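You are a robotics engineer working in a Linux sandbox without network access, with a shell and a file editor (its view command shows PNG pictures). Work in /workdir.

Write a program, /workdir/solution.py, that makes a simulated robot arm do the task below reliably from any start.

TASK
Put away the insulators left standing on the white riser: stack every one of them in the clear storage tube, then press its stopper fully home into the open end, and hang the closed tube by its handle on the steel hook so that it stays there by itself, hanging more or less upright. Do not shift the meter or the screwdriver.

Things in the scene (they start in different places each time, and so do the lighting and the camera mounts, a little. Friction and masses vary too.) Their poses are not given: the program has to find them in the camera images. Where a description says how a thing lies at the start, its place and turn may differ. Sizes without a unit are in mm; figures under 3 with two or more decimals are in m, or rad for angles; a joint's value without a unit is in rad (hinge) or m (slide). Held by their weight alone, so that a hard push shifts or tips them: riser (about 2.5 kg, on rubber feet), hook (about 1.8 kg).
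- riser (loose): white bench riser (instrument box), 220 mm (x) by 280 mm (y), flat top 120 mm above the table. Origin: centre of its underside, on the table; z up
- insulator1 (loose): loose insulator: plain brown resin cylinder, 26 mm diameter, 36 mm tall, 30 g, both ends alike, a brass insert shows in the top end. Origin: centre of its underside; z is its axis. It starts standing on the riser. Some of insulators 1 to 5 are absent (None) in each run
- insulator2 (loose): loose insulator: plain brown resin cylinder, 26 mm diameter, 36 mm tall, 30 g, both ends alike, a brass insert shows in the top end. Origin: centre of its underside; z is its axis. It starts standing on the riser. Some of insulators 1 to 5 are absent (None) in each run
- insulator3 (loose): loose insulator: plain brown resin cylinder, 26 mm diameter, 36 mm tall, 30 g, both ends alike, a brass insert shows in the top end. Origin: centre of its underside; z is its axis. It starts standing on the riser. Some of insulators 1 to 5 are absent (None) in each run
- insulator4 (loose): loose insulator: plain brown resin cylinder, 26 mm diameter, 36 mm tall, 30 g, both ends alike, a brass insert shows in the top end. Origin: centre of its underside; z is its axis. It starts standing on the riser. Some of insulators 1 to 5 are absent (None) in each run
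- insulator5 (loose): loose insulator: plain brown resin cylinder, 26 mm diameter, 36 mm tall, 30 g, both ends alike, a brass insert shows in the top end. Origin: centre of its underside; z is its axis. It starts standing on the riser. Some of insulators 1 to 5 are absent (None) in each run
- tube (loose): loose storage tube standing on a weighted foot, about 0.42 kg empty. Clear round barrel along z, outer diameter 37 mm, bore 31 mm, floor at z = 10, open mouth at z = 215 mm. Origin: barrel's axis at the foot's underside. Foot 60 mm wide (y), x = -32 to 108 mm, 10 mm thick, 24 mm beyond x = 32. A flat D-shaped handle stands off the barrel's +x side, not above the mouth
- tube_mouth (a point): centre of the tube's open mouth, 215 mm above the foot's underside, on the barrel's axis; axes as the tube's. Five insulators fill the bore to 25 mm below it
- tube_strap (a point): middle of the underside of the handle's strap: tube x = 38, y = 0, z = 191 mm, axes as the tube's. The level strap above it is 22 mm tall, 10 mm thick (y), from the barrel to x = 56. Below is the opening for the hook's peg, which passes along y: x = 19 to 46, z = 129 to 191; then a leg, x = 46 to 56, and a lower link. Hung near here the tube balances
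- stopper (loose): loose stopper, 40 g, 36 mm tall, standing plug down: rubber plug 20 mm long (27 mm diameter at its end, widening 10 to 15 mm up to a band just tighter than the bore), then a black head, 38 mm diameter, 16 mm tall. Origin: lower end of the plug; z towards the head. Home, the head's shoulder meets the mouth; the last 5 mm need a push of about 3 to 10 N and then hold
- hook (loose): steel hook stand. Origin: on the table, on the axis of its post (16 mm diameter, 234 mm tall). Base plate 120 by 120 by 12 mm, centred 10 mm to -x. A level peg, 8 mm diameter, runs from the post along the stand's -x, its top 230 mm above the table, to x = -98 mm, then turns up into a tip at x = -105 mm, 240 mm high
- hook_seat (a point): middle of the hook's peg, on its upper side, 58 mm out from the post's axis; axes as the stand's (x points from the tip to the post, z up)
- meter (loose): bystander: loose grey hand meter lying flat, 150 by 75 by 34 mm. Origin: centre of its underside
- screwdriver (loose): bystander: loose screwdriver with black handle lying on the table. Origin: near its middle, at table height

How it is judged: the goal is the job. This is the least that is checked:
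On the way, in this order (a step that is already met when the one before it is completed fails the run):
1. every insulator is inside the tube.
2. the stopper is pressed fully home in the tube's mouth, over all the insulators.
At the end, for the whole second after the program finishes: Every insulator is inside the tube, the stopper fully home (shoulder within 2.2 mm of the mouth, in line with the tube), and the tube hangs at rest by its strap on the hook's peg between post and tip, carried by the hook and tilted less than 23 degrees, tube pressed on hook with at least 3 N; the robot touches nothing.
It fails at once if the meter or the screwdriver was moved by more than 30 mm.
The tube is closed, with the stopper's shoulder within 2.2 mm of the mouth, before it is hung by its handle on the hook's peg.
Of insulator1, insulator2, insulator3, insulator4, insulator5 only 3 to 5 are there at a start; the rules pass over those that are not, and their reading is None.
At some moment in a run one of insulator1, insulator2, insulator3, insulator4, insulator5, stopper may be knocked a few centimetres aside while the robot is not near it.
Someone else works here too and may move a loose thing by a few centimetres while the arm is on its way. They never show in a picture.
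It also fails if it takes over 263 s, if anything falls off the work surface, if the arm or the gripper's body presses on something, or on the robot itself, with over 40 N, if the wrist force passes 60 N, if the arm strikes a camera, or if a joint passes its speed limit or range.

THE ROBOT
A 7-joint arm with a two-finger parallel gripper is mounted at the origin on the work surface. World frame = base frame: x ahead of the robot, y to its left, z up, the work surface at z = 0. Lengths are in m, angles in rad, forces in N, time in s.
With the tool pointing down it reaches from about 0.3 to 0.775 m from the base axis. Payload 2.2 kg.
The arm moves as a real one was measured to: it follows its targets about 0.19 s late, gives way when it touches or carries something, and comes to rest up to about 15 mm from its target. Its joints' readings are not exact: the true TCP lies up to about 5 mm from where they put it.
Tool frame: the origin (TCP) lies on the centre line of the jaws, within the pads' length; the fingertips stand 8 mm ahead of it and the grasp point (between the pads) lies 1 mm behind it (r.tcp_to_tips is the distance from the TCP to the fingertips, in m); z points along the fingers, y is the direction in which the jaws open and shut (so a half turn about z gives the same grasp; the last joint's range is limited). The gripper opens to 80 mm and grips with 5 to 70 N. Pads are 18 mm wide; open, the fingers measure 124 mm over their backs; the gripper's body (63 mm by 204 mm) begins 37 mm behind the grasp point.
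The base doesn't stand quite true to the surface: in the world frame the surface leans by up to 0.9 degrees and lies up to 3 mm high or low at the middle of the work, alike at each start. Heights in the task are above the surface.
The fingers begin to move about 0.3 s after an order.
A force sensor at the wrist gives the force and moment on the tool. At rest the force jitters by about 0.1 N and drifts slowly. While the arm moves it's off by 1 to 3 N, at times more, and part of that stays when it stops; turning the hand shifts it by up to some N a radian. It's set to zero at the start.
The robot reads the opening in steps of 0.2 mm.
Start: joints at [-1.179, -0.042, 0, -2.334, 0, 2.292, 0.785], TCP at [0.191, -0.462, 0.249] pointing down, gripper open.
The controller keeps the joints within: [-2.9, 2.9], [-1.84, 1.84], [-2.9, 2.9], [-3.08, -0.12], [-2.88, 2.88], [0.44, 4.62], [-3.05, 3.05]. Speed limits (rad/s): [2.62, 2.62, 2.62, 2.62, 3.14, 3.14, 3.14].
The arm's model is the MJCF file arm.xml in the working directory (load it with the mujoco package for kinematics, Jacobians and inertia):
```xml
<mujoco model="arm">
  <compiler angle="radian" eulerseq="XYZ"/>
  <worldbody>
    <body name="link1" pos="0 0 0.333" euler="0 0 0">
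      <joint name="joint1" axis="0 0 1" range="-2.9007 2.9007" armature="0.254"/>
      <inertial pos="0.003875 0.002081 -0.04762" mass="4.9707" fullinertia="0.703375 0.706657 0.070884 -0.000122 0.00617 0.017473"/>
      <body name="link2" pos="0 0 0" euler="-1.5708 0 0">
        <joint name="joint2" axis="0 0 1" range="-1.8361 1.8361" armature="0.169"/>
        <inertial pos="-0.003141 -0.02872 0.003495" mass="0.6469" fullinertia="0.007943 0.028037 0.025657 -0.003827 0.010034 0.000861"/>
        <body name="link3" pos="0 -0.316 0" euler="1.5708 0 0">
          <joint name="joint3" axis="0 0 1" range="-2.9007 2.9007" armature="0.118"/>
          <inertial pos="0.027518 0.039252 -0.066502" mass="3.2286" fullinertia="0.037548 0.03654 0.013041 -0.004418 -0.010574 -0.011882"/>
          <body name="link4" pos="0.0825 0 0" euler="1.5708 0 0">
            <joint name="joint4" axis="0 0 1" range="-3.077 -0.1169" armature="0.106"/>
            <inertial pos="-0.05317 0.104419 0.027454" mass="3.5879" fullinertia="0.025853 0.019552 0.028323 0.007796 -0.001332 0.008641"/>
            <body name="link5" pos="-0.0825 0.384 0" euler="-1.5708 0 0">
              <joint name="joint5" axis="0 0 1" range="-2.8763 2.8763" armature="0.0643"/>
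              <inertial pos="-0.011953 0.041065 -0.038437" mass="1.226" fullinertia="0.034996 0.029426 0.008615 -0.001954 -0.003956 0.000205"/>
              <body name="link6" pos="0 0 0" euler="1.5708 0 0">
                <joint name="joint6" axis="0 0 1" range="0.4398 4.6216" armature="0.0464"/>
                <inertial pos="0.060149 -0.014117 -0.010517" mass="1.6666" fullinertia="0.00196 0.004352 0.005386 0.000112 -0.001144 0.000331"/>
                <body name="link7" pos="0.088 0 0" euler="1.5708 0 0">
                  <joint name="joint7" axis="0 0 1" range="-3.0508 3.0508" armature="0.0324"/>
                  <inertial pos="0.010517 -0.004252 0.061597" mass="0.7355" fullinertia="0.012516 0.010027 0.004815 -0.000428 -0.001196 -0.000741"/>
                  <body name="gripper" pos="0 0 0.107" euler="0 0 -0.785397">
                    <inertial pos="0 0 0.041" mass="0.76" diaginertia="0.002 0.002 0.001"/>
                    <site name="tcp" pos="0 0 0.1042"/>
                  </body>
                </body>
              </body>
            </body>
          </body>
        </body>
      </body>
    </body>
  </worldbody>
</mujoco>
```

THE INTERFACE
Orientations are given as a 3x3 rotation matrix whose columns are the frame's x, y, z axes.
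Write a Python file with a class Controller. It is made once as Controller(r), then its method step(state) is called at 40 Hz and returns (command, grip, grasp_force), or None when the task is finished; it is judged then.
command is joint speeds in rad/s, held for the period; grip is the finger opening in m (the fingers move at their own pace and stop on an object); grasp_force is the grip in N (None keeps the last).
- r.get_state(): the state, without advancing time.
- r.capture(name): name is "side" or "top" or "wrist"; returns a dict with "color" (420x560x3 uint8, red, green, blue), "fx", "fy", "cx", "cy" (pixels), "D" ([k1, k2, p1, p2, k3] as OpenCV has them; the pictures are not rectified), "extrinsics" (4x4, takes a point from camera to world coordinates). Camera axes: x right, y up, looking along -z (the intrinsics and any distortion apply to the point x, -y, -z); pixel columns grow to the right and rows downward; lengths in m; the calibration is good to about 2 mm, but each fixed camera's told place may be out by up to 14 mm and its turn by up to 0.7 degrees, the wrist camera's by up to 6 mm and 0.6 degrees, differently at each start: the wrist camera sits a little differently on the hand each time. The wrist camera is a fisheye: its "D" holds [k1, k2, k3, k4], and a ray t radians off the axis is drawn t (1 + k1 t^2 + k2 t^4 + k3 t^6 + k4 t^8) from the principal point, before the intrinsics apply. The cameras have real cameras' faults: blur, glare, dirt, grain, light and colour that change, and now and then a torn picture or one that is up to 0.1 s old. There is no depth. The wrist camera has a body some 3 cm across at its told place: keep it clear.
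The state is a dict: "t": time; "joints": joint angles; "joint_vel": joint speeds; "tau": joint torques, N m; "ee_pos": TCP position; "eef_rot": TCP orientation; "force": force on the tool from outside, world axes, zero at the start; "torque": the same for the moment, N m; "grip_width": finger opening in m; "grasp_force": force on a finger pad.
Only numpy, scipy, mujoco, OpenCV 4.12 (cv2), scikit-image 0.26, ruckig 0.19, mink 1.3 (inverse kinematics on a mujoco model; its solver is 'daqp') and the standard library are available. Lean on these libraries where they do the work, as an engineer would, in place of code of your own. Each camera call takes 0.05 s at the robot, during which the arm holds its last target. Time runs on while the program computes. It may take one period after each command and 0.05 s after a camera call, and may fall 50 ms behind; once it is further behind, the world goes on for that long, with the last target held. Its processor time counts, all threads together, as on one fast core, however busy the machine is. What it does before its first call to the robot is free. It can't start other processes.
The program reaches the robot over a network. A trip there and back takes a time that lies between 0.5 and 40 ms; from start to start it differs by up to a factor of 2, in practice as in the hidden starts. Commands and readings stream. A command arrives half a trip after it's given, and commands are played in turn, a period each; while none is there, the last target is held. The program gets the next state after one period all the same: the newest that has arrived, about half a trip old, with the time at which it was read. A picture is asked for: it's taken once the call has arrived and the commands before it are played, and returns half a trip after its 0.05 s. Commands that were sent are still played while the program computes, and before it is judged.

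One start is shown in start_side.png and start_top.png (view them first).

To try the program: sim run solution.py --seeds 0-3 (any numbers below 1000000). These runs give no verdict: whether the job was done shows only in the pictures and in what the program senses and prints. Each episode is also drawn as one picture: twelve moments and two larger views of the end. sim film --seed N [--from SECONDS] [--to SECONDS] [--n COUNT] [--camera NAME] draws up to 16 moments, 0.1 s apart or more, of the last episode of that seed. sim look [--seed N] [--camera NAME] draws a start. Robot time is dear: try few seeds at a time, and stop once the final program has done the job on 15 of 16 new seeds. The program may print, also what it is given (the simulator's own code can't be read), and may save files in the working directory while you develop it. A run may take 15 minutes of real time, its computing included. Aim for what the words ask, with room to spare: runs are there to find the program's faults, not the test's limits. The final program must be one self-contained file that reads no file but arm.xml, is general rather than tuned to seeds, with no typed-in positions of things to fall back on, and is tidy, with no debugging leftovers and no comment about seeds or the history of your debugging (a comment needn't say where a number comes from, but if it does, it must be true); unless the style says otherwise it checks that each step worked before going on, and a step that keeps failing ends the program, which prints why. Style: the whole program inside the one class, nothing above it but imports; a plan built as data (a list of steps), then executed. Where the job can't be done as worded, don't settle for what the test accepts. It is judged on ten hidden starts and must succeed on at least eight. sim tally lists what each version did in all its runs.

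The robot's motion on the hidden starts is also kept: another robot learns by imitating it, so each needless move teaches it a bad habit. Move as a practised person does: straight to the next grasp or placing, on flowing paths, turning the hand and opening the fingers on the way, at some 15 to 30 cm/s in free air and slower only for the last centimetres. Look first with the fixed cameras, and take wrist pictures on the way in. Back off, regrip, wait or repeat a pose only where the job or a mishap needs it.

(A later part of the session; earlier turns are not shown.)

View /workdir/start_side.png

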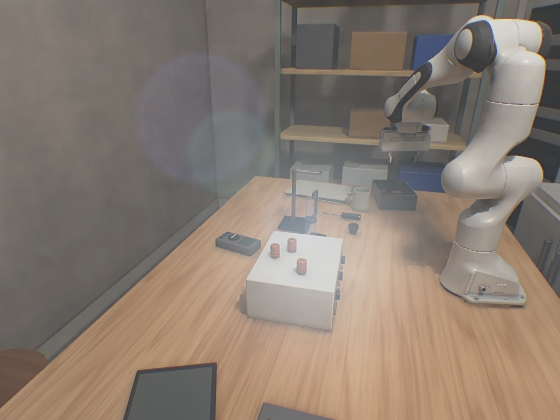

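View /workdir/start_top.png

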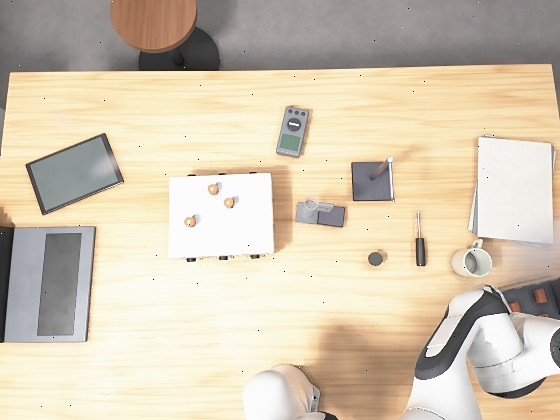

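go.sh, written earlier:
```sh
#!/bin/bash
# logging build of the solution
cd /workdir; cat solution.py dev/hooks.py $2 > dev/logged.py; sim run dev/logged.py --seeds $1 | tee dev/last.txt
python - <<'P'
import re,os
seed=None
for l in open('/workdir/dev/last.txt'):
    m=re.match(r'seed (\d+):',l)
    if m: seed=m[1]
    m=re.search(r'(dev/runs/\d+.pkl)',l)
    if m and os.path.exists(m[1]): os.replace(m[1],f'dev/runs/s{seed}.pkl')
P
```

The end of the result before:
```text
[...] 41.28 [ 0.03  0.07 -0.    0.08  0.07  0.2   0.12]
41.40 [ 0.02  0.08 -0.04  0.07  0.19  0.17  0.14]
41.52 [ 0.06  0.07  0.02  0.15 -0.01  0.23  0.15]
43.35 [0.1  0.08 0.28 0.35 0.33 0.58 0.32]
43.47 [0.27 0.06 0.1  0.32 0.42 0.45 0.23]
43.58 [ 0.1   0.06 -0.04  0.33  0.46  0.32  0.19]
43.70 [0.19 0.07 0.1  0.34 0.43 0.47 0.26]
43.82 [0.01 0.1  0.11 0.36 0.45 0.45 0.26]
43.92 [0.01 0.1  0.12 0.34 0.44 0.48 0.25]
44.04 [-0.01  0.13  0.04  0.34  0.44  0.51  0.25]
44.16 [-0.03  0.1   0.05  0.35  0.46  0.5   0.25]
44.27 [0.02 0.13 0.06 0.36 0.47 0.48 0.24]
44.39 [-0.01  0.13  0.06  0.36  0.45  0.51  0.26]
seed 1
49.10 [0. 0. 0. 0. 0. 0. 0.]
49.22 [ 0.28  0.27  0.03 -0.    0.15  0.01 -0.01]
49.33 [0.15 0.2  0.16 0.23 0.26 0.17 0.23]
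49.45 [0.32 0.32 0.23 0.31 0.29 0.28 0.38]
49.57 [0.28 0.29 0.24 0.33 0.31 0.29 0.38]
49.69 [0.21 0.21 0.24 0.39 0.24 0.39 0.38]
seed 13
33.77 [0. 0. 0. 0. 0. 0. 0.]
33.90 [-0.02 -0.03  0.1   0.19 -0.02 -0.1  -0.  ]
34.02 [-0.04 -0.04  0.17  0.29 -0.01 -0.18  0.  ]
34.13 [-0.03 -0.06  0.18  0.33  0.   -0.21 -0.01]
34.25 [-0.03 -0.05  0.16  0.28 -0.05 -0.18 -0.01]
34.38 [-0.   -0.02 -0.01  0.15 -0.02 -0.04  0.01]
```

```bash
cd /workdir; python - <<'E'
import sys; sys.path.insert(0,'dev')
from edit import *
rep('''        self.reset(self.SHAKE, 0.0, [0.0003 + 0.006 * speed] * 3 + [0.001 + 0.006 * (turn + speed)] * 3 + [0.04])
''','''        picture.blur = np.hypot(1.0, (speed + 0.15 * turn) / 0.16)
        self.reset(self.SHAKE, 0.0, [0.0003 + 0.008 * speed] * 3 + [0.0015 + 0.02 * speed + 0.008 * turn] * 3 + [0.03])
''')
rep("tensor=None, opening","tensor=None, blur=1.0, opening")
rep('''(0.55 if picture.camera == "wrist" else 1.2) ** 2''','''(0.6 * picture.blur ** 2 if picture.camera == "wrist" else 1.2) ** 2''')
rep("(b * b + 7.0 ** 2)","(b * b + (7.0 / picture.blur) ** 2)")
rep("(misses / 0.6) ** 2","(misses / (0.6 * np.sqrt(picture.blur))) ** 2")
rep('''self.fit(picture, "insulator", R, places[i], self.solids(picture), far=True)''','''self.fit(picture, "insulator", *self.stand("insulator", *places[i, :2], 0.0), self.solids(picture), True)''')
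rep("[0.03, 0.03, 0.2, 0.0004])",'[0.03, 0.03, 1e-3 if kind in self.ROUND else 0.2, 0.0006])')
rep("    GATE = 0.014 ",'    ROUND = ("insulator", "stopper")\n    GATE = 0.014 ')
import edit; edit.s=edit.s.replace('kind in ("insulator", "stopper")','kind in self.ROUND')
rep('''    @staticmethod
    def convincing(match''','''    def convincing(self, match''')
rep('''        self.reset(thing.index[:3], [*match.p[:2], self.yaw_of(name) + turn], [0.03, 0.03, 0.2])
''','''        self.reset(thing.index[:2], match.p[:2], [0.03, 0.03])
        if thing.kind not in self.ROUND:
            self.reset(thing.index[2:3], self.yaw_of(name) + turn, [0.2])
''')
save()
E
cd dev; cat > replay.py <<'E'
from rp import *
def replay(sd,verbose=True,mod=None,tmax=99):
    d=load(sd); P=d['pics']; c=Controller(R(P[0]['state'],{})); log=[]
    if mod: mod(c)
    ab=c.absorb
    def absorb(pic,n,m,lim=np.inf):
        r=ab(pic,n,m,lim); log.append(f'{n[:3]}:{m.quality:.2f}/{m.surprise:.0f}'+('' if r else 'X')); return r
    c.absorb=absorb; states=[l for l in d['log']]; out=[]
    for k,p in enumerate(P):
        if 'tube' not in p['things'] and k>1 or p['t']>tmax: break
        c.r=R(p['state'],{p['cam']:[p['shot']]}); c.history.clear(); c.history.extend([l for l in states if p['t']-.3<l['t']<p['t']-.01] or [p['state']]); log.clear()
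        step=[l for l in states if l['t']>=p['t']-1e-6][0]['step']
        if c.held and not p['held']: c.held=None; c.loosen('tube',.001)
        pic=c.photo(p['cam']); names=[m[0] for m in p['m']]
        if k==0:
            for n in c.FACES: c.find(pic,n)
            c.find_insulators(pic); continue
        if k==1: c.see_pads(pic,True); continue
        if p['cam']=='top': continue
        if 'pads' in names or (k+1<len(P) and P[k+1]['held'] and not p['held']):
            Rr,pp=c.hand(); n=min([n for n in c.things if c.things[n].kind in c.ROUND],key=lambda n:np.linalg.norm(c.pose(n)[1]-pp)); e=(c.pose(n)[1]-pp)@Rr
            c.reset(c.HELD,[e[0],0,e[2]],[.0012,.0002,.001]); c.held=c.things.pop(n).kind; c.held_turn=np.diag([1.,-1,-1]); c.see_pads(pic); c.see_held(pic); ex=f'grasp {e*1e3} held {c.x[23:26]*1e3}'
        else:
            def rel():
                Rr,pp=c.hand(); Rt,pt=c.pose('tube'); return pt+Rt[:,2]*.215-pp
            b=rel(); drain(c.see(pic,sorted([n for n in c.things if n!='meter'],key=lambda n:n!='tube'),'tube' if c.held else None)); a=rel()
            ex=f'dmouth {(a-b)*1e3}' if np.linalg.norm(a[:2])<.02 else ''
            if ex: out.append((a-b)*1e3)
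        if verbose: print(k,f"{p['t']:.1f} v={np.linalg.norm(pic.twist[:3]):.2f}",'shake',np.round(c.x[26:32]*1e3,1),' '.join(log),ex)
    print(sd,c.x[:6]*1e3,c.x[12:22]*1e3,c.x[22],'rms',np.sqrt(np.mean(np.square(out),0)))
    return c
if __name__=='__main__':
    for sd in sys.argv[1:]: replay(sd)
E
OMP_NUM_THREADS=1 python replay.py 13 5
```

```text
2 1.2 v=0.26 shake [ 0.4  0.6  0.9  2.3 -2.8  0.1] hoo:0.88/573X hoo:0.88/2 sto:0.86/3 
3 1.9 v=0.25 shake [ 0.3  0.5  0.1  0.3 -1.6  1.4] tub:0.68/2 hoo:0.64/1 sto:0.93/0 
4 2.7 v=0.27 shake [ 2.3  1.5 -0.1  1.9 -1.8  3.9] tub:0.54/19 hoo:0.68/86X hoo:0.68/2 sto:0.90/58X sto:0.90/0 
5 3.5 v=0.27 shake [ 1.2  0.8 -1.5  5.5  1.2  4.6] tub:0.67/9 ris:0.54/4 sto:0.90/0 ins:0.70/1 ins:0.75/11 ins:0.97/212X ins:0.97/0 
6 4.0 v=0.17 shake [ 0.3 -1.1 -0.5  6.3  2.7  0.8] ris:0.78/5 sto:0.83/14 ins:0.91/0 ins:0.81/2 ins:0.87/414X ins:0.87/0 
7 4.1 v=0.03 shake [ 0.1 -0.1 -0.3  2.5  0.9  0.4] ris:0.76/8 sto:0.83/15 ins:0.93/2 ins:0.85/1 ins:0.83/1 
8 5.3 v=0.00 shake [0. 0. 0. 0. 0. 0.] pad:0.99/0 hel:0.84/1 grasp [ 0.24 -0.38 29.07] held [-0.69 -0.04 28.9 ]
9 6.5 v=0.27 shake [ 3.8  1.2 -1.2 -4.8 -0.6  4.8] tub:0.68/12 ris:0.47/1 sto:0.88/2 
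10 7.0 v=0.22 shake [ 1.7  1.7 -0.1 -1.2  1.8  2.9] tub:0.47/20 hoo:0.68/3 sto:0.86/2 dmouth [-0.76 -1.07  0.03]
11 7.2 v=0.01 shake [-0.   0.   0.1 -1.2 -0.3  0. ] tub:0.60/212X tub:0.60/8 hoo:0.78/147X hoo:0.78/3 sto:0.79/61X sto:0.79/0 dmouth [ -9.01 -22.83  -1.06]
12 7.4 v=0.00 shake [ 0.  -0.   0.1 -0.5 -0.3 -0. ] tub:0.61/5 hoo:0.81/5 sto:0.82/0 dmouth [ 0.   -0.09  0.04]
13 8.5 v=0.00 shake [ 0.   0.1  0.1 -0.5 -0.1 -0. ] tub:0.63/10 hoo:0.79/4 sto:0.83/0 dmouth [-0.29 -0.27 -0.7 ]
14 9.2 v=0.27 shake [ 0.4 -0.1 -1.1 -5.9  4.3  0.9] tub:0.57/5 hoo:0.68/1 sto:0.87/0 
15 9.9 v=0.27 shake [-0.3 -0.4 -0.4 -4.1  0.3 -1.8] tub:0.63/3 
16 10.4 v=0.20 shake [-0.2  0.7  0.1 -5.8  3.5 -0.8] ris:0.79/1 sto:0.82/5 ins:0.90/2 
17 11.6 v=0.00 shake [0. 0. 0. 0. 0. 0.] pad:0.99/0 hel:0.84/0 grasp [-1.27 -0.8  29.4 ] held [-1.74 -0.01 29.46]
18 12.3 v=0.32 shake [-0.7  0.4  0.1 -3.1  0.  -0.2] tub:0.73/2 ris:0.79/1 sto:0.84/0 
19 13.0 v=0.27 shake [ 0.7 -0.4 -0.8 -1.  -0.2 -1.1] tub:0.53/4 hoo:0.71/1 sto:0.87/0 
20 13.5 v=0.13 shake [ 0.  -0.   0.6 -1.3 -0.2  0.7] hoo:0.73/2 sto:0.87/0 dmouth [-0. -0. -0.]
21 13.8 v=0.01 shake [ 0.4  0.1  0.1 -0.3 -0.4 -0.3] tub:0.63/4 hoo:0.78/2 sto:0.84/1 dmouth [-0.25 -0.04 -0.08]
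22 14.9 v=0.00 shake [ 0.2  0.   0.  -0.  -0.2  0.1] tub:0.71/4 hoo:0.74/3 sto:0.84/0 dmouth [-0.9  -0.21 -0.27]
23 15.8 v=0.27 shake [-0.2 -0.  -0.4 -7.   3.3  3.4] tub:0.46/5 hoo:0.72/2 sto:0.82/0 
24 16.6 v=0.27 shake [ 0.5 -0.2  1.3 -7.  -0.2 -5. ] tub:0.80/2 ris:0.83/2 
25 17.0 v=0.20 shake [-0.2  1.1  0.2  0.3  1.  -3.1] ris:0.76/1 ins:0.91/1 
26 18.2 v=0.00 shake [0. 0. 0. 0. 0. 0.] pad:0.99/0 hel:0.86/0 grasp [-0.75 -0.74 28.53] held [-0.51  0.01 28.38]
27 19.1 v=0.30 shake [ 0.9  0.3  0.9 -5.8  0.1 -4.4] tub:0.72/2 ris:0.87/4 
28 19.9 v=0.27 shake [ 0.2 -0.3 -1.   0.3 -0.6  0.4] tub:0.55/4 hoo:0.70/2 sto:0.84/0 
29 20.4 v=0.13 shake [ 0.  -0.   0.5 -0.9 -0.2  0.4] hoo:0.73/2 sto:0.88/0 dmouth [-0.  0. -0.]
30 20.6 v=0.02 shake [ 0.   0.  -0.1  0.3 -0.6  0.4] tub:0.62/2 hoo:0.77/1 sto:0.84/0 dmouth [-0.   -0.04  0.07]
31 21.7 v=0.00 shake [ 0.1  0.   0.  -0.  -0.1  0.3] tub:0.67/2 hoo:0.74/3 sto:0.83/0 dmouth [-0.24 -0.02 -0.12]
33 23.0 v=0.27 shake [ 0.9 -0.1 -0.2  0.1 -2.  -0. ] hoo:0.83/1 sto:0.88/1 
34 23.5 v=0.15 shake [ 2.1  0.8 -0.1  0.3 -1.   0. ] sto:0.71/4 
35 24.6 v=0.00 shake [0. 0. 0. 0. 0. 0.] pad:0.96/0 hel:0.78/3 grasp [ 0.64 -2.36 31.65] held [-0.17  0.03 32.77]
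36 25.1 v=0.20 shake [0. 0. 0. 0. 0. 0.]  
37 25.9 v=0.34 shake [ 0.3 -0.5 -0.6  1.9 -3.1  5.3] tub:0.72/1 hoo:0.61/1 
38 26.4 v=0.14 shake [-0.2 -0.4  0.8  1.2 -1.1  4.7] tub:0.57/3 hoo:0.67/5 dmouth [ 0.01  0.   -0.  ]
13 [ 2.42 -2.96  1.23  3.02 -6.74 -2.49] [  1.97   0.46   4.41  -0.93  14.78   7.93 -20.28  -0.99  17.54  -3.22] -0.24797449398282623 rms [2.74 6.89 0.39]
2 1.3 v=0.27 shake [-0.1  0.4  0.6  2.  -2.3  1.3] hoo:0.94/1 sto:0.89/0 
3 2.1 v=0.26 shake [-0.   0.2  0.1  1.1 -0.5  0.3] hoo:0.84/1 sto:0.93/0 
4 2.8 v=0.27 shake [ 0.5 -0.3  0.5  4.   0.2 -1.3] tub:0.57/3 hoo:0.77/1 sto:0.93/0 
5 3.3 v=0.19 shake [ 0.3 -0.1 -0.   0.   1.2  0.8] tub:0.52/2 sto:0.82/1 ins:0.96/1 ins:0.94/0 
6 4.4 v=0.00 shake [0. 0. 0. 0. 0. 0.] pad:0.95/0 hel:0.90/2 grasp [-0.1   0.08 29.  ] held [-1.33 -0.07 28.65]
7 5.2 v=0.24 shake [ 0.4 -0.1 -0.3 -0.4  0.9  2.7] tub:0.55/3 hoo:0.89/3 sto:0.81/0 ins:0.85/0 
8 5.7 v=0.16 shake [ 0.2  0.  -0.6  0.8  1.1  1.9] tub:0.61/0 hoo:0.73/2 sto:0.90/1 dmouth [-0.24 -0.21  0.82]
9 6.8 v=0.00 shake [-0.  -0.  -0.   0.1  0.2 -0.1] tub:0.60/8 hoo:0.85/3 sto:0.87/1 dmouth [-0.27  1.47  0.11]
10 7.5 v=0.27 shake [ 0.6 -0.   0.4 -2.5  3.2  5.8] tub:0.53/4 hoo:0.65/2 sto:0.83/0 ins:0.88/0 
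11 8.0 v=0.20 shake [ 0.8  0.9  0.2 -1.5  2.9  1.4] tub:0.60/7 ins:0.94/1 ins:0.91/0 
12 9.2 v=0.00 shake [0. 0. 0. 0. 0. 0.] pad:0.95/0 hel:0.90/0 grasp [-0.68 -0.61 29.37] held [-1.01  0.01 29.17]
13 9.9 v=0.32 shake [ 0.4  0.1  0.1 -0.9  3.1  5. ] tub:0.56/3 hoo:0.79/1 
14 10.4 v=0.13 shake [-0.1  0.3 -0.8 -1.7  0.1  3.7] tub:0.52/6 hoo:0.74/8 sto:0.90/0 dmouth [-0.02 -0.    0.02]
15 11.5 v=0.00 shake [-0.  -0.   0.   0.3  0.1 -0.4] tub:0.59/7 hoo:0.83/2 sto:0.89/1 dmouth [-0.22 -0.79 -0.05]
16 12.3 v=0.27 shake [ 0.4  0.2  0.4 -3.9 -1.5 -2.9] tub:0.47/6 hoo:0.78/3 sto:0.81/1 ins:0.85/0 
17 12.8 v=0.21 shake [ 0.1  0.6  0.2 -1.3  2.1  2.2] tub:0.59/1 ris:0.84/3 sto:0.80/0 ins:0.90/1 ins:0.88/0 ins:0.90/0 
18 13.9 v=0.00 shake [0. 0. 0. 0. 0. 0.] pad:0.96/0 hel:0.84/0 grasp [-0.49 -0.73 28.98] held [-0.97  0.02 29.17]
19 14.8 v=0.32 shake [-0.2  1.1  1.7  3.7  0.5  3.5] tub:0.51/1 ris:0.86/3 hoo:0.77/3 sto:0.76/0 
20 15.3 v=0.23 shake [ 0.5  0.3 -1.8 -1.4  0.6  5.8] tub:0.54/9 hoo:0.75/6 sto:0.89/0 dmouth [-0.    0.    0.05]
21 15.6 v=0.02 shake [-0.   0.1  0.1  0.4 -0.4 -0.4] tub:0.65/4 hoo:0.82/3 sto:0.90/1 dmouth [ 0.02  0.   -0.17]
22 16.7 v=0.00 shake [-0.  -0.  -0.   0.1 -0.  -0.4] tub:0.58/7 hoo:0.83/1 sto:0.88/1 dmouth [ 0.08  0.13 -0.08]
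23 17.6 v=0.27 shake [ 0.5 -0.2 -0.7 -1.6  1.2 -0.3] tub:0.49/5 hoo:0.64/4 sto:0.76/0 ins:0.88/0 
24 18.1 v=0.20 shake [0.6 0.5 0.2 0.1 2.5 1. ] tub:0.60/4 ris:0.89/4 ins:0.92/0 
25 19.2 v=0.00 shake [0. 0. 0. 0. 0. 0.] pad:0.96/0 hel:0.86/0 grasp [-0.73 -0.38 29.36] held [-1.29 -0.01 29.16]
26 20.1 v=0.30 shake [ 0.7 -0.   0.6  6.6  0.2  1.2] tub:0.56/1 ris:0.90/3 hoo:0.71/1 sto:0.77/0 
27 20.6 v=0.13 shake [ 0.   0.2 -0.6 -0.8 -0.3  2.5] tub:0.60/2 hoo:0.77/5 sto:0.90/0 dmouth [0.03 0.04 0.02]
28 21.7 v=0.00 shake [-0.  -0.1  0.   0.3 -0.1 -0.3] tub:0.58/6 hoo:0.83/1 sto:0.87/1 dmouth [-0.02 -0.05 -0.02]
29 22.8 v=0.27 shake [ 0.4  0.1 -0.5 -1.3 -0.5 -1.5] tub:0.59/5 hoo:0.86/1 
30 23.2 v=0.20 shake [-0.4  1.2  0.4 -1.7  1.4  3.1] ris:0.77/2 sto:0.77/2 ins:0.85/1 
31 24.4 v=0.00 shake [0. 0. 0. 0. 0. 0.] pad:0.96/0 hel:0.81/0 grasp [-0.19 -0.31 28.46] held [-0.3  -0.02 28.69]
32 25.4 v=0.27 shake [0.1 0.3 1.4 4.1 0.9 3.3] tub:0.56/1 ris:0.88/3 hoo:0.76/1 sto:0.84/0 
33 25.9 v=0.15 shake [ 0.3  0.2 -0.8 -0.9 -0.1  1.9] tub:0.56/2 hoo:0.78/4 sto:0.91/0 dmouth [-0.01  0.05  0.01]
34 27.0 v=0.00 shake [-0.  -0.   0.   0.1  0.1 -0.3] tub:0.57/5 hoo:0.83/1 sto:0.88/2 dmouth [ 0.07  0.01 -0.06]
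36 28.4 v=0.21 shake [-0.6 -0.3  0.   2.2 -4.4 -0.7] hoo:0.87/5 sto:0.88/1 
37 28.9 v=0.14 shake [-1.2  0.3 -0.1  0.1  0.5  0. ] sto:0.79/1 
38 30.0 v=0.00 shake [0. 0. 0. 0. 0. 0.] pad:0.98/0 hel:0.71/1 grasp [-0.36  0.81 32.18] held [-0.42 -0.   32.76]
39 30.7 v=0.21 shake [0. 0. 0. 0. 0. 0.]  
40 31.4 v=0.32 shake [-0.2 -0.1  0.   2.8  0.4  1.4] tub:0.52/0 hoo:0.66/0 
41 31.9 v=0.15 shake [-0.6 -0.1  0.1 -2.6  0.4  0.5] tub:0.63/1 ris:0.89/1 hoo:0.74/2 dmouth [ 0.   -0.06  0.03]
5 [-2.94 -1.83 -4.22  1.84 -0.85 -5.81] [ -0.27   1.09  -0.34   0.13  12.73  -0.86 -13.55  -2.1   10.8   -0.75] -0.2971725926224661 rms [0.13 0.49 0.25]
```

```bash
cd /workdir; python - <<'E'
import sys; sys.path.insert(0,'dev')
from edit import *
meth('see','''
    def see(self, picture, names, wanted=None, until=0.0, reach=0.064):
        """Updates the named things from a picture and returns those that were seen.

        Those that stand where expected go in first, so that one that was moved is not taken for
        an error of the camera. If a time is given, only the wanted thing is sought after it.
        """
        matches = {}
        for name in names:
            if name in self.things and (name == wanted or not 0 < until < self.now):
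                yield from self.breathe()
                match = yield from self.recognise(picture, name, name == wanted, reach)
                if match:
                    matches[name] = match

        def disagreement(name):
            return np.average(np.abs(self.linearise(picture, name, matches[name])[0]), weights=matches[name].weights)

        seen = []
        for name in sorted(matches, key=disagreement):
            thing, match = self.things[name], matches[name]
            if not self.absorb(picture, name, match, 24.0):
                if not self.convincing(match, thing.kind, 0.04 if name == wanted and picture.sharp else 0.14):
                    continue
                self.displace(picture, name, match, matches)
            thing.pinned |= picture.sharp and np.linalg.norm((match.p - picture.p)[:2]) < 0.1
            seen.append(name)
        return seen

    def recognise(self, picture, name, wanted, reach):
        """A thing's match: where it was, or, if it is wanted or in plain view, anywhere near."""
        thing, solids = self.things[name], self.solids(picture, name)
        match = self.fit(picture, thing.kind, *self.pose(name), solids)
        if not wanted and not (match and match.share > 0.6 and match.length > 50):
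            return None
        if not self.convincing(match, thing.kind, 0.1 if wanted or not thing.confirmed else 0.0):
            found = yield from self.search(picture, name, solids, reach)
            if found and (match is None or found.quality > match.quality + 0.06):
                match = found
        if not self.convincing(match, thing.kind) or match.share < 0.25:
            return None
        if not thing.confirmed and picture.camera == "wrist":
            match = yield from self.confirm(picture, name, match, solids)
        return match
''')
meth('displace','''
    def displace(self, picture, name, match, matched):
        """Starts afresh on a thing that has been moved. The riser takes unmatched insulators along."""
        thing = self.things[name]
        R, p = self.pose(name)
        self.reset(thing.index[:2], match.p[:2], [0.03, 0.03])
        if thing.kind not in self.ROUND:
            turn = np.arctan2(match.R[:, 0] @ R[:, 1], match.R[:, 0] @ R[:, 0])
            self.reset(thing.index[2:3], self.yaw_of(name) + turn, [0.2])
        self.absorb(picture, name, match)
        thing.pinned = False
        if name == "riser":
            R_new, p_new = self.pose(name)
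            for other in set(self.insulators()) - set(matched):
                place = p_new + R_new @ R.T @ (self.pose(other)[1] - p)
                self.reset(self.things[other].index[:2], place[:2], [0.01, 0.01])
''')
rep("confirmed=False)","confirmed=False, pinned=False)")
rep("blur=1.0, opening","blur=1.0, sharp=True, opening")
rep("        self.reset(self.SHAKE, 0.0,","        picture.sharp = speed + 0.15 * turn < 0.065\n        self.reset(self.SHAKE, 0.0,")
rep('''        index = self.things[name].index[:3]
''','''        index = self.things[name].index[:3]
        self.things[name].pinned = False
''')
save()
E
cd dev; cat >> hooks.py <<'E'
    def displace(s,pic,n,m,o):
        s.note(f'MOVED {n} {np.round((m.p-s.pose(n)[1])*1e3,1)}'); _Base.displace(s,pic,n,m,o)
E
OMP_NUM_THREADS=1 python replay.py 13 | head -16; cat > stress.py <<'E'
from rp import *
from collections import Counter,defaultdict
rng=np.random.default_rng(0); res=defaultdict(Counter); wq=defaultdict(list); tq=defaultdict(list)
for sd in sys.argv[1:]:
    d=load(sd)
    for k,p in enumerate(d['pics'][:-1]):
        if p['cam']!='wrist' or p['t']<4.5: continue
        c,pic=restore(d,k); hp=pic.hand[1]; sp=np.linalg.norm(pic.twist[:3])
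        cand=[n for n in c.things if n not in('meter','riser') and np.linalg.norm((c.pose(n)[1]-hp)[:2])<(.2 if n=='hook' and c.held=='closed tube' else .06)]
        if not cand or (sp<.005 and not c.held) : continue
        n=min(cand,key=lambda n:np.linalg.norm((c.pose(n)[1]-hp)[:2])); kind=c.things[n].kind
        def prep():
            c,pic=restore(d,k); w=np.linalg.norm(pic.twist[3:]); pic.blur=np.hypot(1,(sp+.15*w)/.16); pic.sharp=sp+.15*w<.065
            for t in c.things.values(): t.pinned=False
            return c,pic
        c,pic=prep(); key=(kind,'sharp' if pic.sharp else 'blur')
        s=drain(c.see(pic,[n],n)); true=c.pose(n)[1]; res[key]['plain seen' if s else 'plain MISSED']+=1
        m=c.fit(pic,kind,*c.pose(n),c.solids(pic,n)); 
        if m: tq[key].append(m.quality)
        for j in range(3):
            c,pic=prep(); a=rng.uniform(0,6.28); r=rng.uniform(.02,.05); i=c.things[n].index; c.x[i[:2]]+=r*np.array([np.cos(a),np.sin(a)])
            if kind not in c.ROUND: c.x[i[2]]+=rng.uniform(-.25,.25)
            m=c.fit(pic,kind,*c.pose(n),c.solids(pic,n))
            if m: wq[key].append(m.quality)
            s=drain(c.see(pic,[n],n)); e=np.linalg.norm((c.pose(n)[1]-true)[:2])
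            res[key]['unseen' if not s else 'ok' if e<.004 else 'WRONG']+=1
            if s and e>=.004: print(sd,k,n,round(e*1e3),round(r*1e3),round(sp,2))
for k in sorted(res): print(k,dict(res[k]),'true q',np.percentile(tq[k],[0,10,50]),'wrong q',np.percentile(wq[k],[50,90,100]))
E
OMP_NUM_THREADS=1 python stress.py 1 5 13
```

```text
2 1.2 v=0.26 shake [ 0.4  0.6  0.9  2.3 -2.8  0.1] sto:0.87/4 hoo:0.88/599X hoo:0.88/1 
3 1.9 v=0.25 shake [ 0.4  0.2  0.2  3.8 -3.1  0.9] hoo:0.68/3 sto:0.93/1 tub:0.69/2 
4 2.7 v=0.27 shake [ 0.4 -0.  -0.1  0.9 -1.1  1.8] sto:0.90/0 hoo:0.63/1 tub:0.54/176X 
5 3.5 v=0.27 shake [ 0.7  0.2  0.2 -1.9  0.3  0.5] sto:0.89/0 ins:0.87/0 ris:0.87/1 tub:0.67/99X tub:0.67/1 
6 4.0 v=0.17 shake [ 0.8  0.3 -0.1 -0.2  1.9  1. ] ins:0.93/1 sto:0.83/0 ins:0.86/1 ris:0.80/4 ins:0.83/1 
7 4.1 v=0.03 shake [ 0.1 -0.  -0.1  0.8  0.7  0.3] ins:0.84/0 ins:0.93/1 sto:0.84/0 ris:0.75/9 ins:0.88/2 
8 5.3 v=0.00 shake [0. 0. 0. 0. 0. 0.] pad:0.99/0 hel:0.85/1 grasp [-0.43 -0.32 29.46] held [-0.92 -0.05 29.32]
9 6.5 v=0.27 shake [ 0.2  0.1 -0.4 -0.9  0.6  1.1] sto:0.88/0 tub:0.67/2 
10 7.0 v=0.22 shake [ 0.   0.   0.1  1.7 -1.5  1. ] sto:0.86/0 hoo:0.69/2 tub:0.52/9 dmouth [-0.15 -0.67  0.16]
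11 7.2 v=0.01 shake [-0.1  0.1  0.  -0.6  0.1  0.4] sto:0.79/0 tub:0.59/3 hoo:0.80/7 dmouth [ 0.28 -0.68 -0.2 ]
12 7.4 v=0.00 shake [-0.   0.   0.  -0.2  0.   0.2] sto:0.82/0 hoo:0.81/3 tub:0.60/5 dmouth [ 0.03 -0.15  0.31]
13 8.5 v=0.00 shake [-0.1  0.1  0.  -0.   0.2 -0.2] hoo:0.79/3 sto:0.83/0 tub:0.63/10 dmouth [-0.   -0.47 -0.42]
14 9.2 v=0.27 shake [ 1.  -0.3 -0.7 -4.2  3.5 -0.3] sto:0.87/0 hoo:0.69/1 tub:0.57/5 
15 9.9 v=0.27 shake [ 0.7 -0.3 -0.8 -1.7 -0.1  1.1] tub:0.66/2 
16 10.4 v=0.20 shake [ 0.6  0.3  0.  -0.4  1.6 -0.1] sto:0.83/0 ris:0.79/1 ins:0.91/2 
17 11.6 v=0.00 shake [0. 0. 0. 0. 0. 0.] pad:0.99/0 hel:0.84/1 grasp [-1.37 -1.21 30.21] held [-1.95 -0.02 29.84]
Traceback (most recent call last):
  File "/workdir/dev/stress.py", line 17, in <module>
    s=drain(c.see(pic,[n],n)); true=c.pose(n)[1]; res[key]['plain seen' if s else 'plain MISSED']+=1
  File "/workdir/dev/rp.py", line 17, in drain
    while True: next(g)
                ~~~~^^^
  File "/workdir/solution.py", line 1204, in see
    match = yield from self.recognise(picture, name, name == wanted, reach)
            ^^^^^^^^^^^^^^^^^^^^^^^^^^^^^^^^^^^^^^^^^^^^^^^^^^^^^^^^^^^^^^^
  File "/workdir/solution.py", line 1224, in recognise
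    thing, solids = self.things[name], self.solids(picture, name)
                                       ~~~~~~~~~~~^^^^^^^^^^^^^^^
  File "/workdir/solution.py", line 1061, in solids
    placed += [(self.held, *self.held_pose(R, p))]
                            ~~~~~~~~~~~~~~^^^^^^
  File "/workdir/solution.py", line 926, in held_pose
    return R @ self.held_turn, p + R @ self.x[self.HELD]
           ~~^~~~~~~~~~~~~~~~
ValueError: matmul: Input operand 1 does not have enough dimensions (has 0, gufunc core with signature (n?,k),(k,m?)->(n?,m?) requires 1)
```

```bash
cd /workdir/dev; sed -i "s/c.held_turn=p\['turn'\]/c.held_turn=p['turn'] if p['turn'] is not None else np.diag([1.,-1,-1])/" rp.py; OMP_NUM_THREADS=1 python stress.py 1 5 13; cat > hv.py <<'E'
from rp import *
L=[]
for sd in sys.argv[1:]:
    d=load(sd); ks=[k for k,p in enumerate(d['pics']) if any(m[0]=='held' for m in p['m'])]
    for k in (ks[0],ks[1],ks[-1]):
        c,_=restore(d,k+1); x=c.x.copy(); h=c.held; th=c.things; c,pic=restore(d,k); c.x[:26]=x[:26]; c.held=h; c.things=th; c.held_turn=np.diag([1.,-1,-1]); c.place_camera(pic)
        Rr,p=c.held_pose(*pic.hand); m=c.align(pic,c.shapes[h],Rr,p,[1e-5]*6,c.solids(pic,'held'),spreads=(1,))
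        L.append(show(c,pic,m,z=8,W=75,txt=f'{sd}:{k} {c.x[23:26]*1e3}'))
sheet(L)
E
python hv.py 1 5 13
```

View /workdir/dev/T.png

```text
1 55 hook 22 22 0.19
5 43 hook 4 26 0.11
5 43 hook 4 34 0.11
('hook', 'blur') {'plain MISSED': 2, 'unseen': 5, 'WRONG': 3, 'plain seen': 5, 'ok': 13} true q [0.69 0.72 0.8 ] wrong q [0.3  0.48 0.72]
('insulator', 'blur') {'plain seen': 11, 'ok': 33} true q [0.83 0.83 0.9 ] wrong q [0.   0.   0.18]
('stopper', 'blur') {'plain seen': 6, 'ok': 12, 'unseen': 6} true q [0.68 0.7  0.84] wrong q [0.   0.29 0.67]
('tube', 'blur') {'plain seen': 18, 'ok': 28, 'unseen': 35, 'plain MISSED': 3} true q [0.39 0.41 0.54] wrong q [0.2  0.26 0.41]
('tube', 'sharp') {'plain seen': 15, 'ok': 45} true q [0.55 0.56 0.61] wrong q [0.17 0.22 0.28]
```

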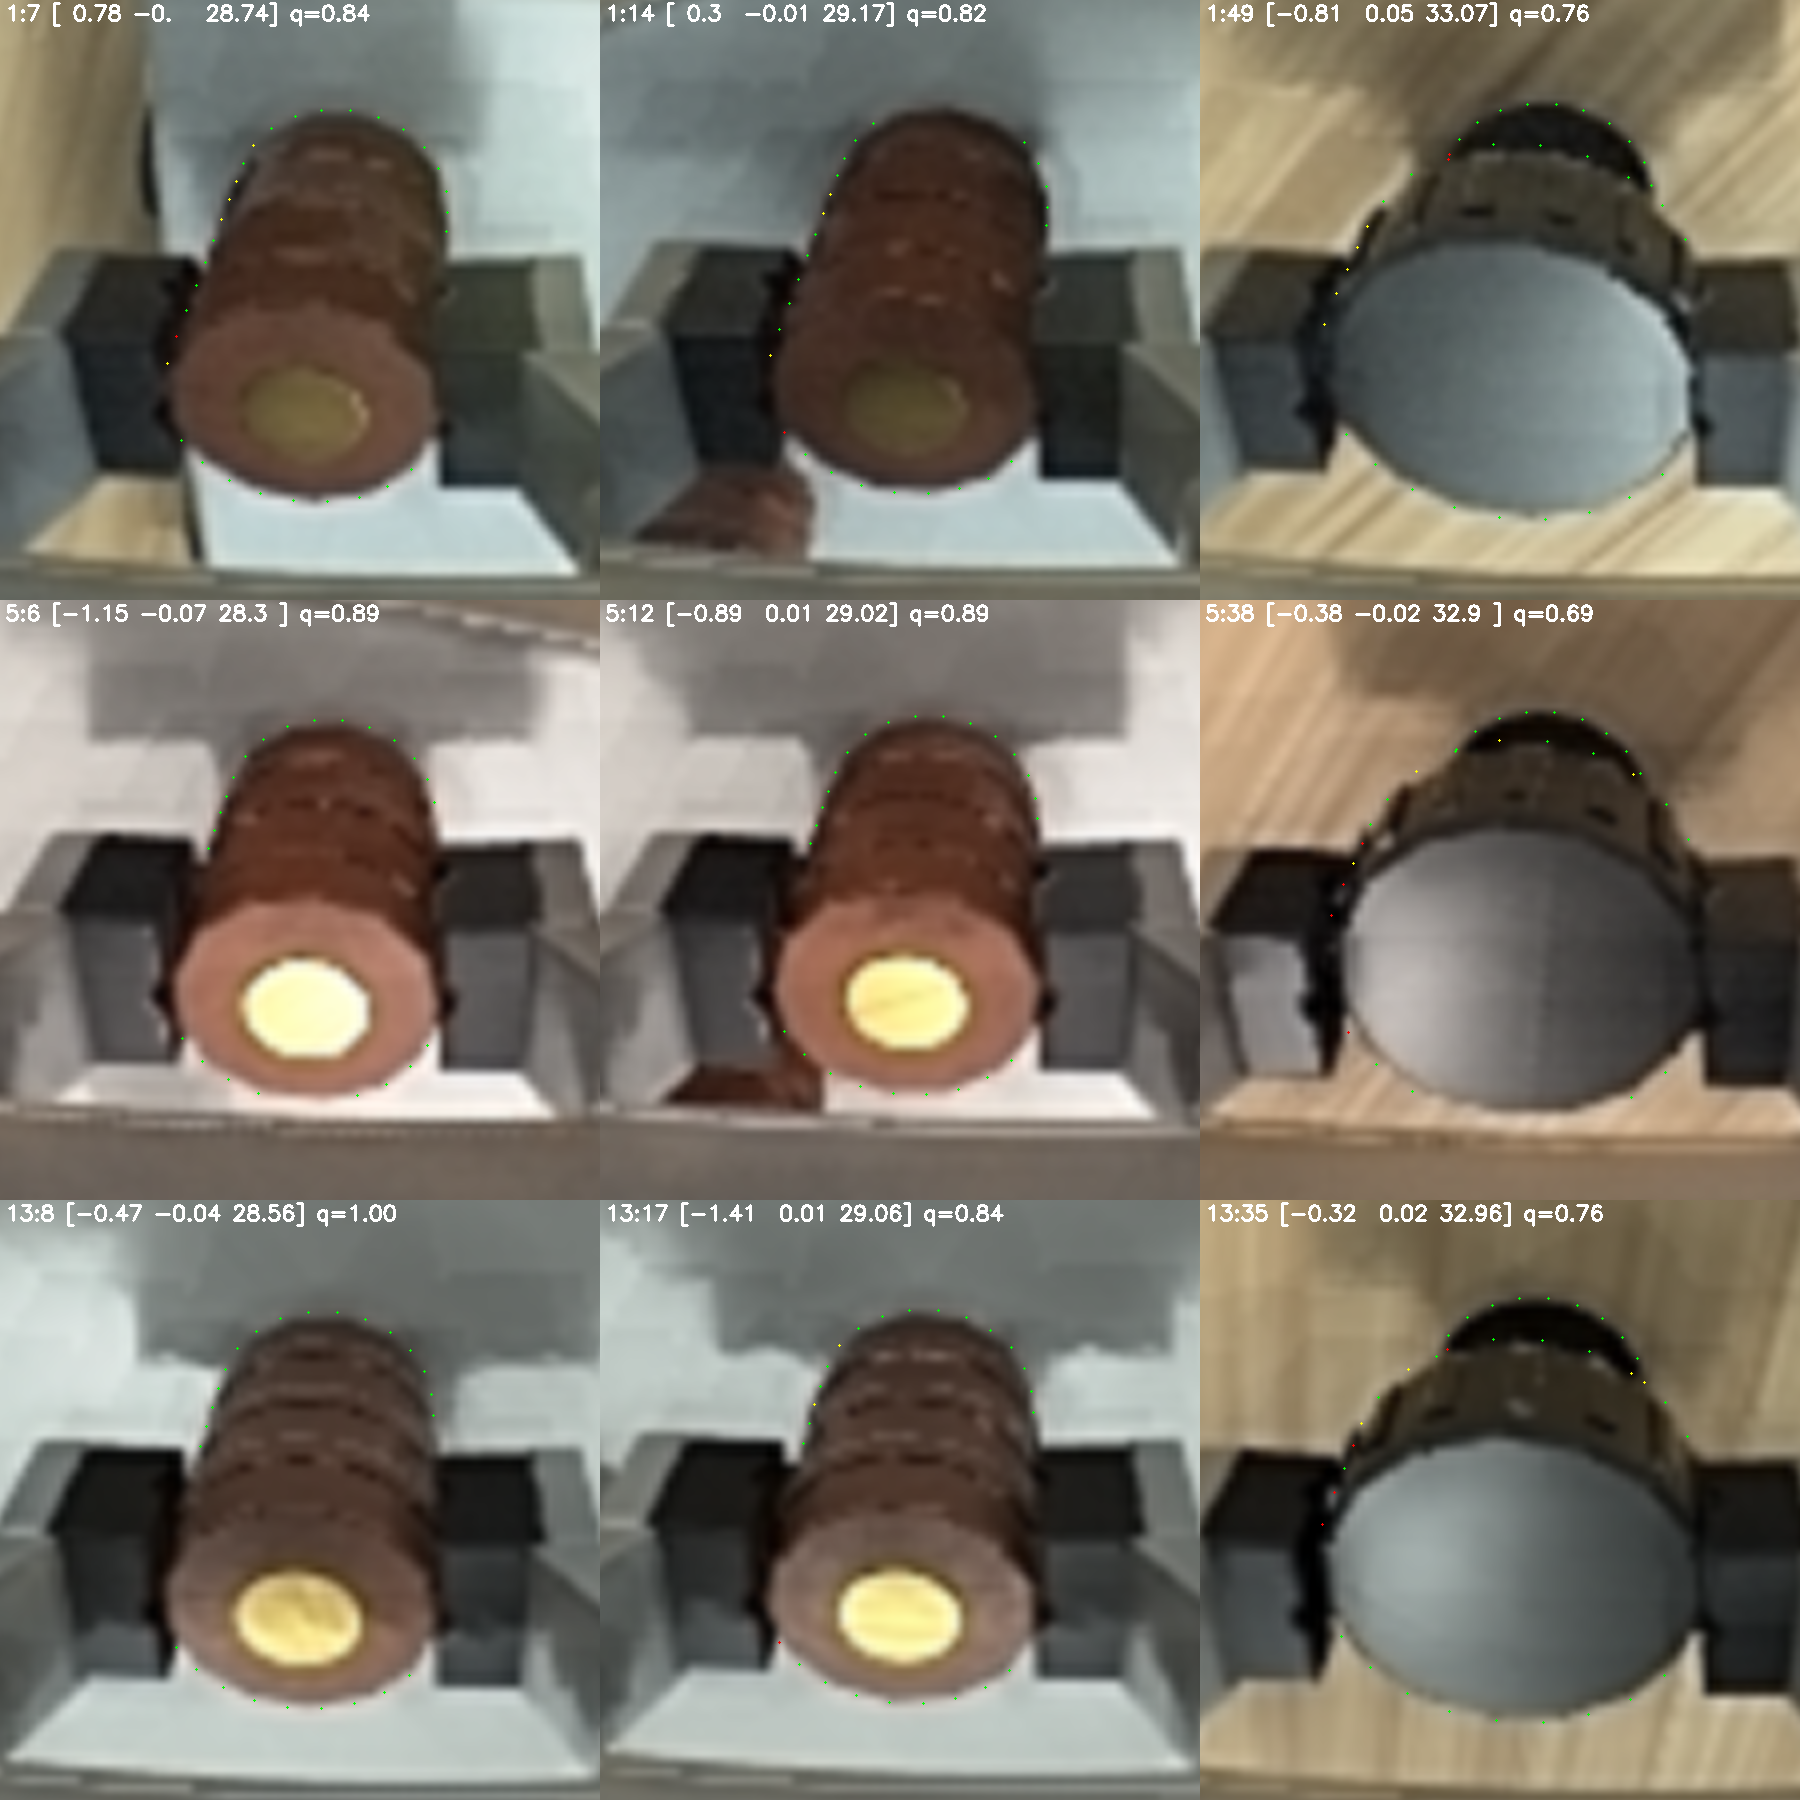

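```bash
cd /workdir; python - <<'E'
import sys; sys.path.insert(0,'dev')
from edit import *
rep("0.04 if name == wanted and picture.sharp else 0.14","0.04 if name == wanted else 0.1")
rep("or match.share < 0.25:","or match.share < 0.35:")
rep("            moment = early.pop() if early else end - 0.22\n","""            unsure = name == "tube" and not self.things[name].pinned
            moment = early.pop() if early else end - (0.05 if unsure else 0.2)
""")
rep("            if near and name in seen and change < tolerance:","""            if near and name in seen and change < tolerance and (name != "tube" or self.things[name].pinned):""")
rep("                end = max(end, self.now + 0.3)","                end = max(end, self.now + 0.2)")
rep('''        yaw = self.square_yaw(self.yaw_of("tube"), "tube")
''','''        yaw = self.square_yaw(self.yaw_of("tube"), "tube")
        self.loosen("tube", 0.0005)
''')
meth('check_hanging','''
    def check_hanging(self):
        """Sees that the tube has stayed upright on the peg, and waits while its stopper sways."""
        yield from self.until(self.end_time() + self.DELAY)
        picture = yield from self.snap()
        R, p = self.hung
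        tube = self.align(picture, self.shapes["closed tube"], R, p, [0.003] * 3 + [0.08] * 3,
                          self.solids(picture), p + R @ self.STRAP)
        if not self.convincing(tube, "tube") or tube.R[2, 2] < np.cos(0.25):
            return "the tube is not seen hanging upright"
        head = tube.p + tube.R[:, 2] * (self.MOUTH - self.PLUG)
        places, deadline = deque(maxlen=6), self.now + 6.0
        while self.now < deadline:
            match = self.align(picture, self.shapes["head"], tube.R, head, [0.003] * 2 + [1e-4] * 4, self.solids(picture))
            if match:
                places.append(match.p[:2])
            if len(places) == places.maxlen and np.ptp(places, axis=0).max() < 0.0006:
                return None
            picture = yield from self.snap()
        return "the tube still swings"
''')
rep('''            "palm": [''','''            "head": [rod((0, 0, 20), (0, 0, 36), 19)],
            "palm": [''')
save()
E
cd dev; python - <<'E'
s=open('hooks.py').read()
s=s.replace("f=s.r.capture(n); s.c.shots.append(f); return f","f=s.r.capture(n); s.c.shots.append(f); return f")
s=s.replace("            _pk.dump(dict(log=s.log,pics=s.pics,","            for p in s.pics[62:-8]: p['shot']=dict(p['shot'],color=np.zeros((4,4,3),np.uint8))\n            _pk.dump(dict(log=s.log,pics=s.pics,")
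s=s.replace("foot={np.round((m.p-s.hung[1])*1e3,1)}","p={np.round((m.p-s.hung[1])*1e3,2)}")
s=s.replace("    def displace(s,pic,n,m):\n        s.note(f'MOVED {n} {np.round((m.p-s.pose(n)[1])*1e3,1)}'); super().displace(pic,n,m)\n","")
open('hooks.py','w').write(s)
s=open('sum.py').read()
s=s.replace("print('   HUNG',[re.sub(r'.*HUNG ','',e) for e in d['ev'] if 'HUNG' in e][-7::3])","H=[e for e in d['ev'] if 'HUNG' in e]\n    if H: print(H[0],'| looks',len(H)-1,'until',H[-1][:6], 'ptp',np.ptp([[float(x) for x in re.search(r'\\[(.*)\\]',h)[1].split()] for h in H[1:]],axis=0) if H[1:] else '')")
s=s.replace("|REJECT","")
open('sum.py','w').write(s)
E
cd ..; dev/go.sh 2-4,6,8 | grep -v drawn; python dev/sum.py 2 3 4 6 8
```

```text
seed 2: ran (53.22 s, 0.73 s of it while the program computed)
  peaks (forces smoothed over 0.04 s; joint_speed as a share of its limit): {'wrist_N': 20.19, 'joint_speed': 0.46}
  printed:
    Done after 51.7 s: 5 insulators in the closed tube, which hangs on the hook.
    dev/runs/219912091.pkl mount [ 4.6 -0.4 -0.5  5.7 -1.3 -2. ] joints [  0.1  -0.6   0.8   0.   15.    1.6 -22.2] plane [-2.7 16.1 -0.1] swell -0.27
seed 3: ran (52.84 s, 0.65 s of it while the program computed)
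  peaks (forces smoothed over 0.04 s; joint_speed as a share of its limit): {'wrist_N': 19.95, 'joint_speed': 0.59}; upsets: ['tube was moved 25 mm at 5.7 s', 'stopper knocked at 32.2 s']
  printed:
    37.1 s, 'pick stopper': the stopper is not where it was; trying again.
    Done after 51.5 s: 5 insulators in the closed tube, which hangs on the hook.
    dev/runs/219914931.pkl mount [-1.1 -0.7  2.8 -0.9  3.  -1.8] joints [  0.1  -0.1  -1.2  -1.4  14.1   2.5 -14.6] plane [-3.9 16.7 -1.5] swell -0.37
seed 4: ran (50.44 s, 0.66 s of it while the program computed)
  peaks (forces smoothed over 0.04 s; joint_speed as a share of its limit): {'wrist_N': 19.97, 'joint_speed': 0.5}
  printed:
    Done after 49.0 s: 5 insulators in the closed tube, which hangs on the hook.
    dev/runs/219910691.pkl mount [-1.1 -0.4 -4.8 -3.   1.7  1.1] joints [ -0.6   0.5  -0.5  -0.3  14.5   2.6 -13.2] plane [-3.3 10.9 -2.8] swell -0.34
seed 6: ran (34.39 s, 0.82 s of it while the program computed)
  peaks (forces smoothed over 0.04 s; joint_speed as a share of its limit): {'wrist_N': 20.68, 'joint_speed': 0.55}; upsets: ['insulator1 knocked at 19.1 s']
  printed:
    Done after 32.9 s: 3 insulators in the closed tube, which hangs on the hook.
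    dev/runs/219859179.pkl mount [ 0.5 -2.6  4.  -6.4 -1.8  0. ] joints [  1.1  -0.7   0.6   1.    9.4   6.2 -11.9] plane [-2.5 12.6 -3. ] swell -0.3
seed 8: ran (28.98 s, 0.36 s of it while the program computed)
  peaks (forces smoothed over 0.04 s; joint_speed as a share of its limit): {'wrist_N': 1.98, 'joint_speed': 0.42}; upsets: ['insulator5 knocked at 15.1 s']
  printed:
    18.7 s, 'pick insulator 2': the insulator 2 is not where it was; trying again.
    26.1 s, 'check_riser': an insulator is neither in the tube nor standing on the riser; trying again.
    26.6 s, 'check_riser': an insulator is neither in the tube nor standing on the riser; trying again.
    27.1 s, 'check_riser': an insulator is neither in the tube nor standing on the riser; trying again.
    Giving up at 'check_riser': an insulator is neither in the tube nor standing on the riser.
    dev/runs/219950275.pkl mount [ 1.2  2.3  1.1  5.6  3.6 -4.4] joints [ -1.3   0.4   0.1   2.6  16.5   3.5 -19.4] plane [-1.5 20.3 -2.4] swell -0.34
5 run
#### seed 2 62 pics
  8.28 ENTRY track [ 0.  -0.2] F=[-0.3 -0.4 -0.2]
 15.21 ENTRY track [-0.5 -0.2] F=[-0.3  0.6 -0.1]
 22.63 ENTRY track [-0.5 -0.3] F=[-0.  -0.2 -0.1]
 29.94 ENTRY track [-0.4 -0.1] F=[-0.6 -0.2 -0.5]
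 37.59 ENTRY track [-0.4 -0. ] F=[-0.2  0.1  0.1]
 38.17 MOVED riser [ 4.4 -1.4  1.8]
 44.52 ENTRY track [ 0.2 -0. ] F=[-0.7  0.1 -0.3]
 45.42 PROUD -1.1 F=[-1.6 -1.2 20.1]
 49.92 SEAT dz=-0.0 F=[-1.3  1.3 -0.1]
 51.26 HUNG q=0.58 p=[-0.35  0.57 -2.97] tilt=1.3 | looks 6 until  51.73 ptp [0.05 0.05 0.  ]
#### seed 3 64 pics
  6.61 MOVED tube [-13.8  18.7  -2.1]
  7.99 ENTRY track [-0. -0.] F=[-0.5 -0.1 -0.4]
 13.52 ENTRY track [-0.2 -0.1] F=[-0.1 -0.  -0.6]
 19.70 ENTRY track [0.2 0.5] F=[ 0.1  0.1 -0.2]
 26.23 ENTRY track [-0. -0.] F=[ 0.1  0.2 -0.5]
 32.84 ENTRY track [-0.2 -0.1] F=[-0.1  0.1 -0.1]
 37.06 MOVED stopper [-25.9  78.6  -0. ]
 43.73 ENTRY track [ 0.1 -0.3] F=[-0.6 -0.4 -0.4]
 44.41 PROUD -0.7 F=[-2.4 -0.4 19.7]
 49.72 SEAT dz=-1.7 F=[-0.5  0.2 -0.2]
 51.03 HUNG q=0.60 p=[-1.62 -0.43 -2.83] tilt=0.9 | looks 6 until  51.48 ptp [0.05 0.03 0.  ]
#### seed 4 60 pics
  8.09 ENTRY track [-0.1 -0.5] F=[ 0.7 -0.2 -0.3]
 14.03 ENTRY track [-0.3  0.2] F=[ 0.6 -0.1  0.2]
 20.29 ENTRY track [-0.1  0.1] F=[1.3 0.1 0.1]
 26.58 ENTRY track [-0.1 -0.2] F=[ 1.  -0.  -0.2]
 33.32 ENTRY track [-0.1 -0. ] F=[ 1.2 -0.2 -0. ]
 39.71 ENTRY track [0.2 0.1] F=[ 1.4  0.8 -0.3]
 40.53 PROUD -0.4 F=[ 1.   1.1 19.6]
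 47.26 SEAT dz=-2.0 F=[0.5 1.1 0.2]
 48.57 HUNG q=0.70 p=[ 0.78  0.96 -2.14] tilt=1.2 | looks 6 until  49.02 ptp [0.16 0.07 0.  ]
#### seed 6 40 pics
  7.00 ENTRY track [-0.2  0.1] F=[-0.2  0.   0.2]
 11.99 ENTRY track [-0.7 -0.4] F=[-0.2 -0.2  0.1]
 17.59 ENTRY track [-0.4  0.1] F=[ 0.1  0.  -0.4]
 25.20 ENTRY track [-0.2  0.2] F=[-0.9  0.   0. ]
 26.07 PROUD -0.2 F=[-1.5  0.5 19.9]
 31.15 SEAT dz=-0.5 F=[-2.4 -0.7  0.3]
 32.49 HUNG q=0.57 p=[0.37 0.3  0.98] tilt=0.9 | looks 6 until  32.94 ptp [0.23 0.27 0.  ]
#### seed 8 38 pics
  7.90 ENTRY track [-0.3 -0.6] F=[ 1.1  0.2 -0.1]
 14.12 ENTRY track [-0.2  0. ] F=[ 0.8  0.6 -0.2]
 23.98 ENTRY track [-0.3 -0.1] F=[ 1.  -0.1 -0.2]
```

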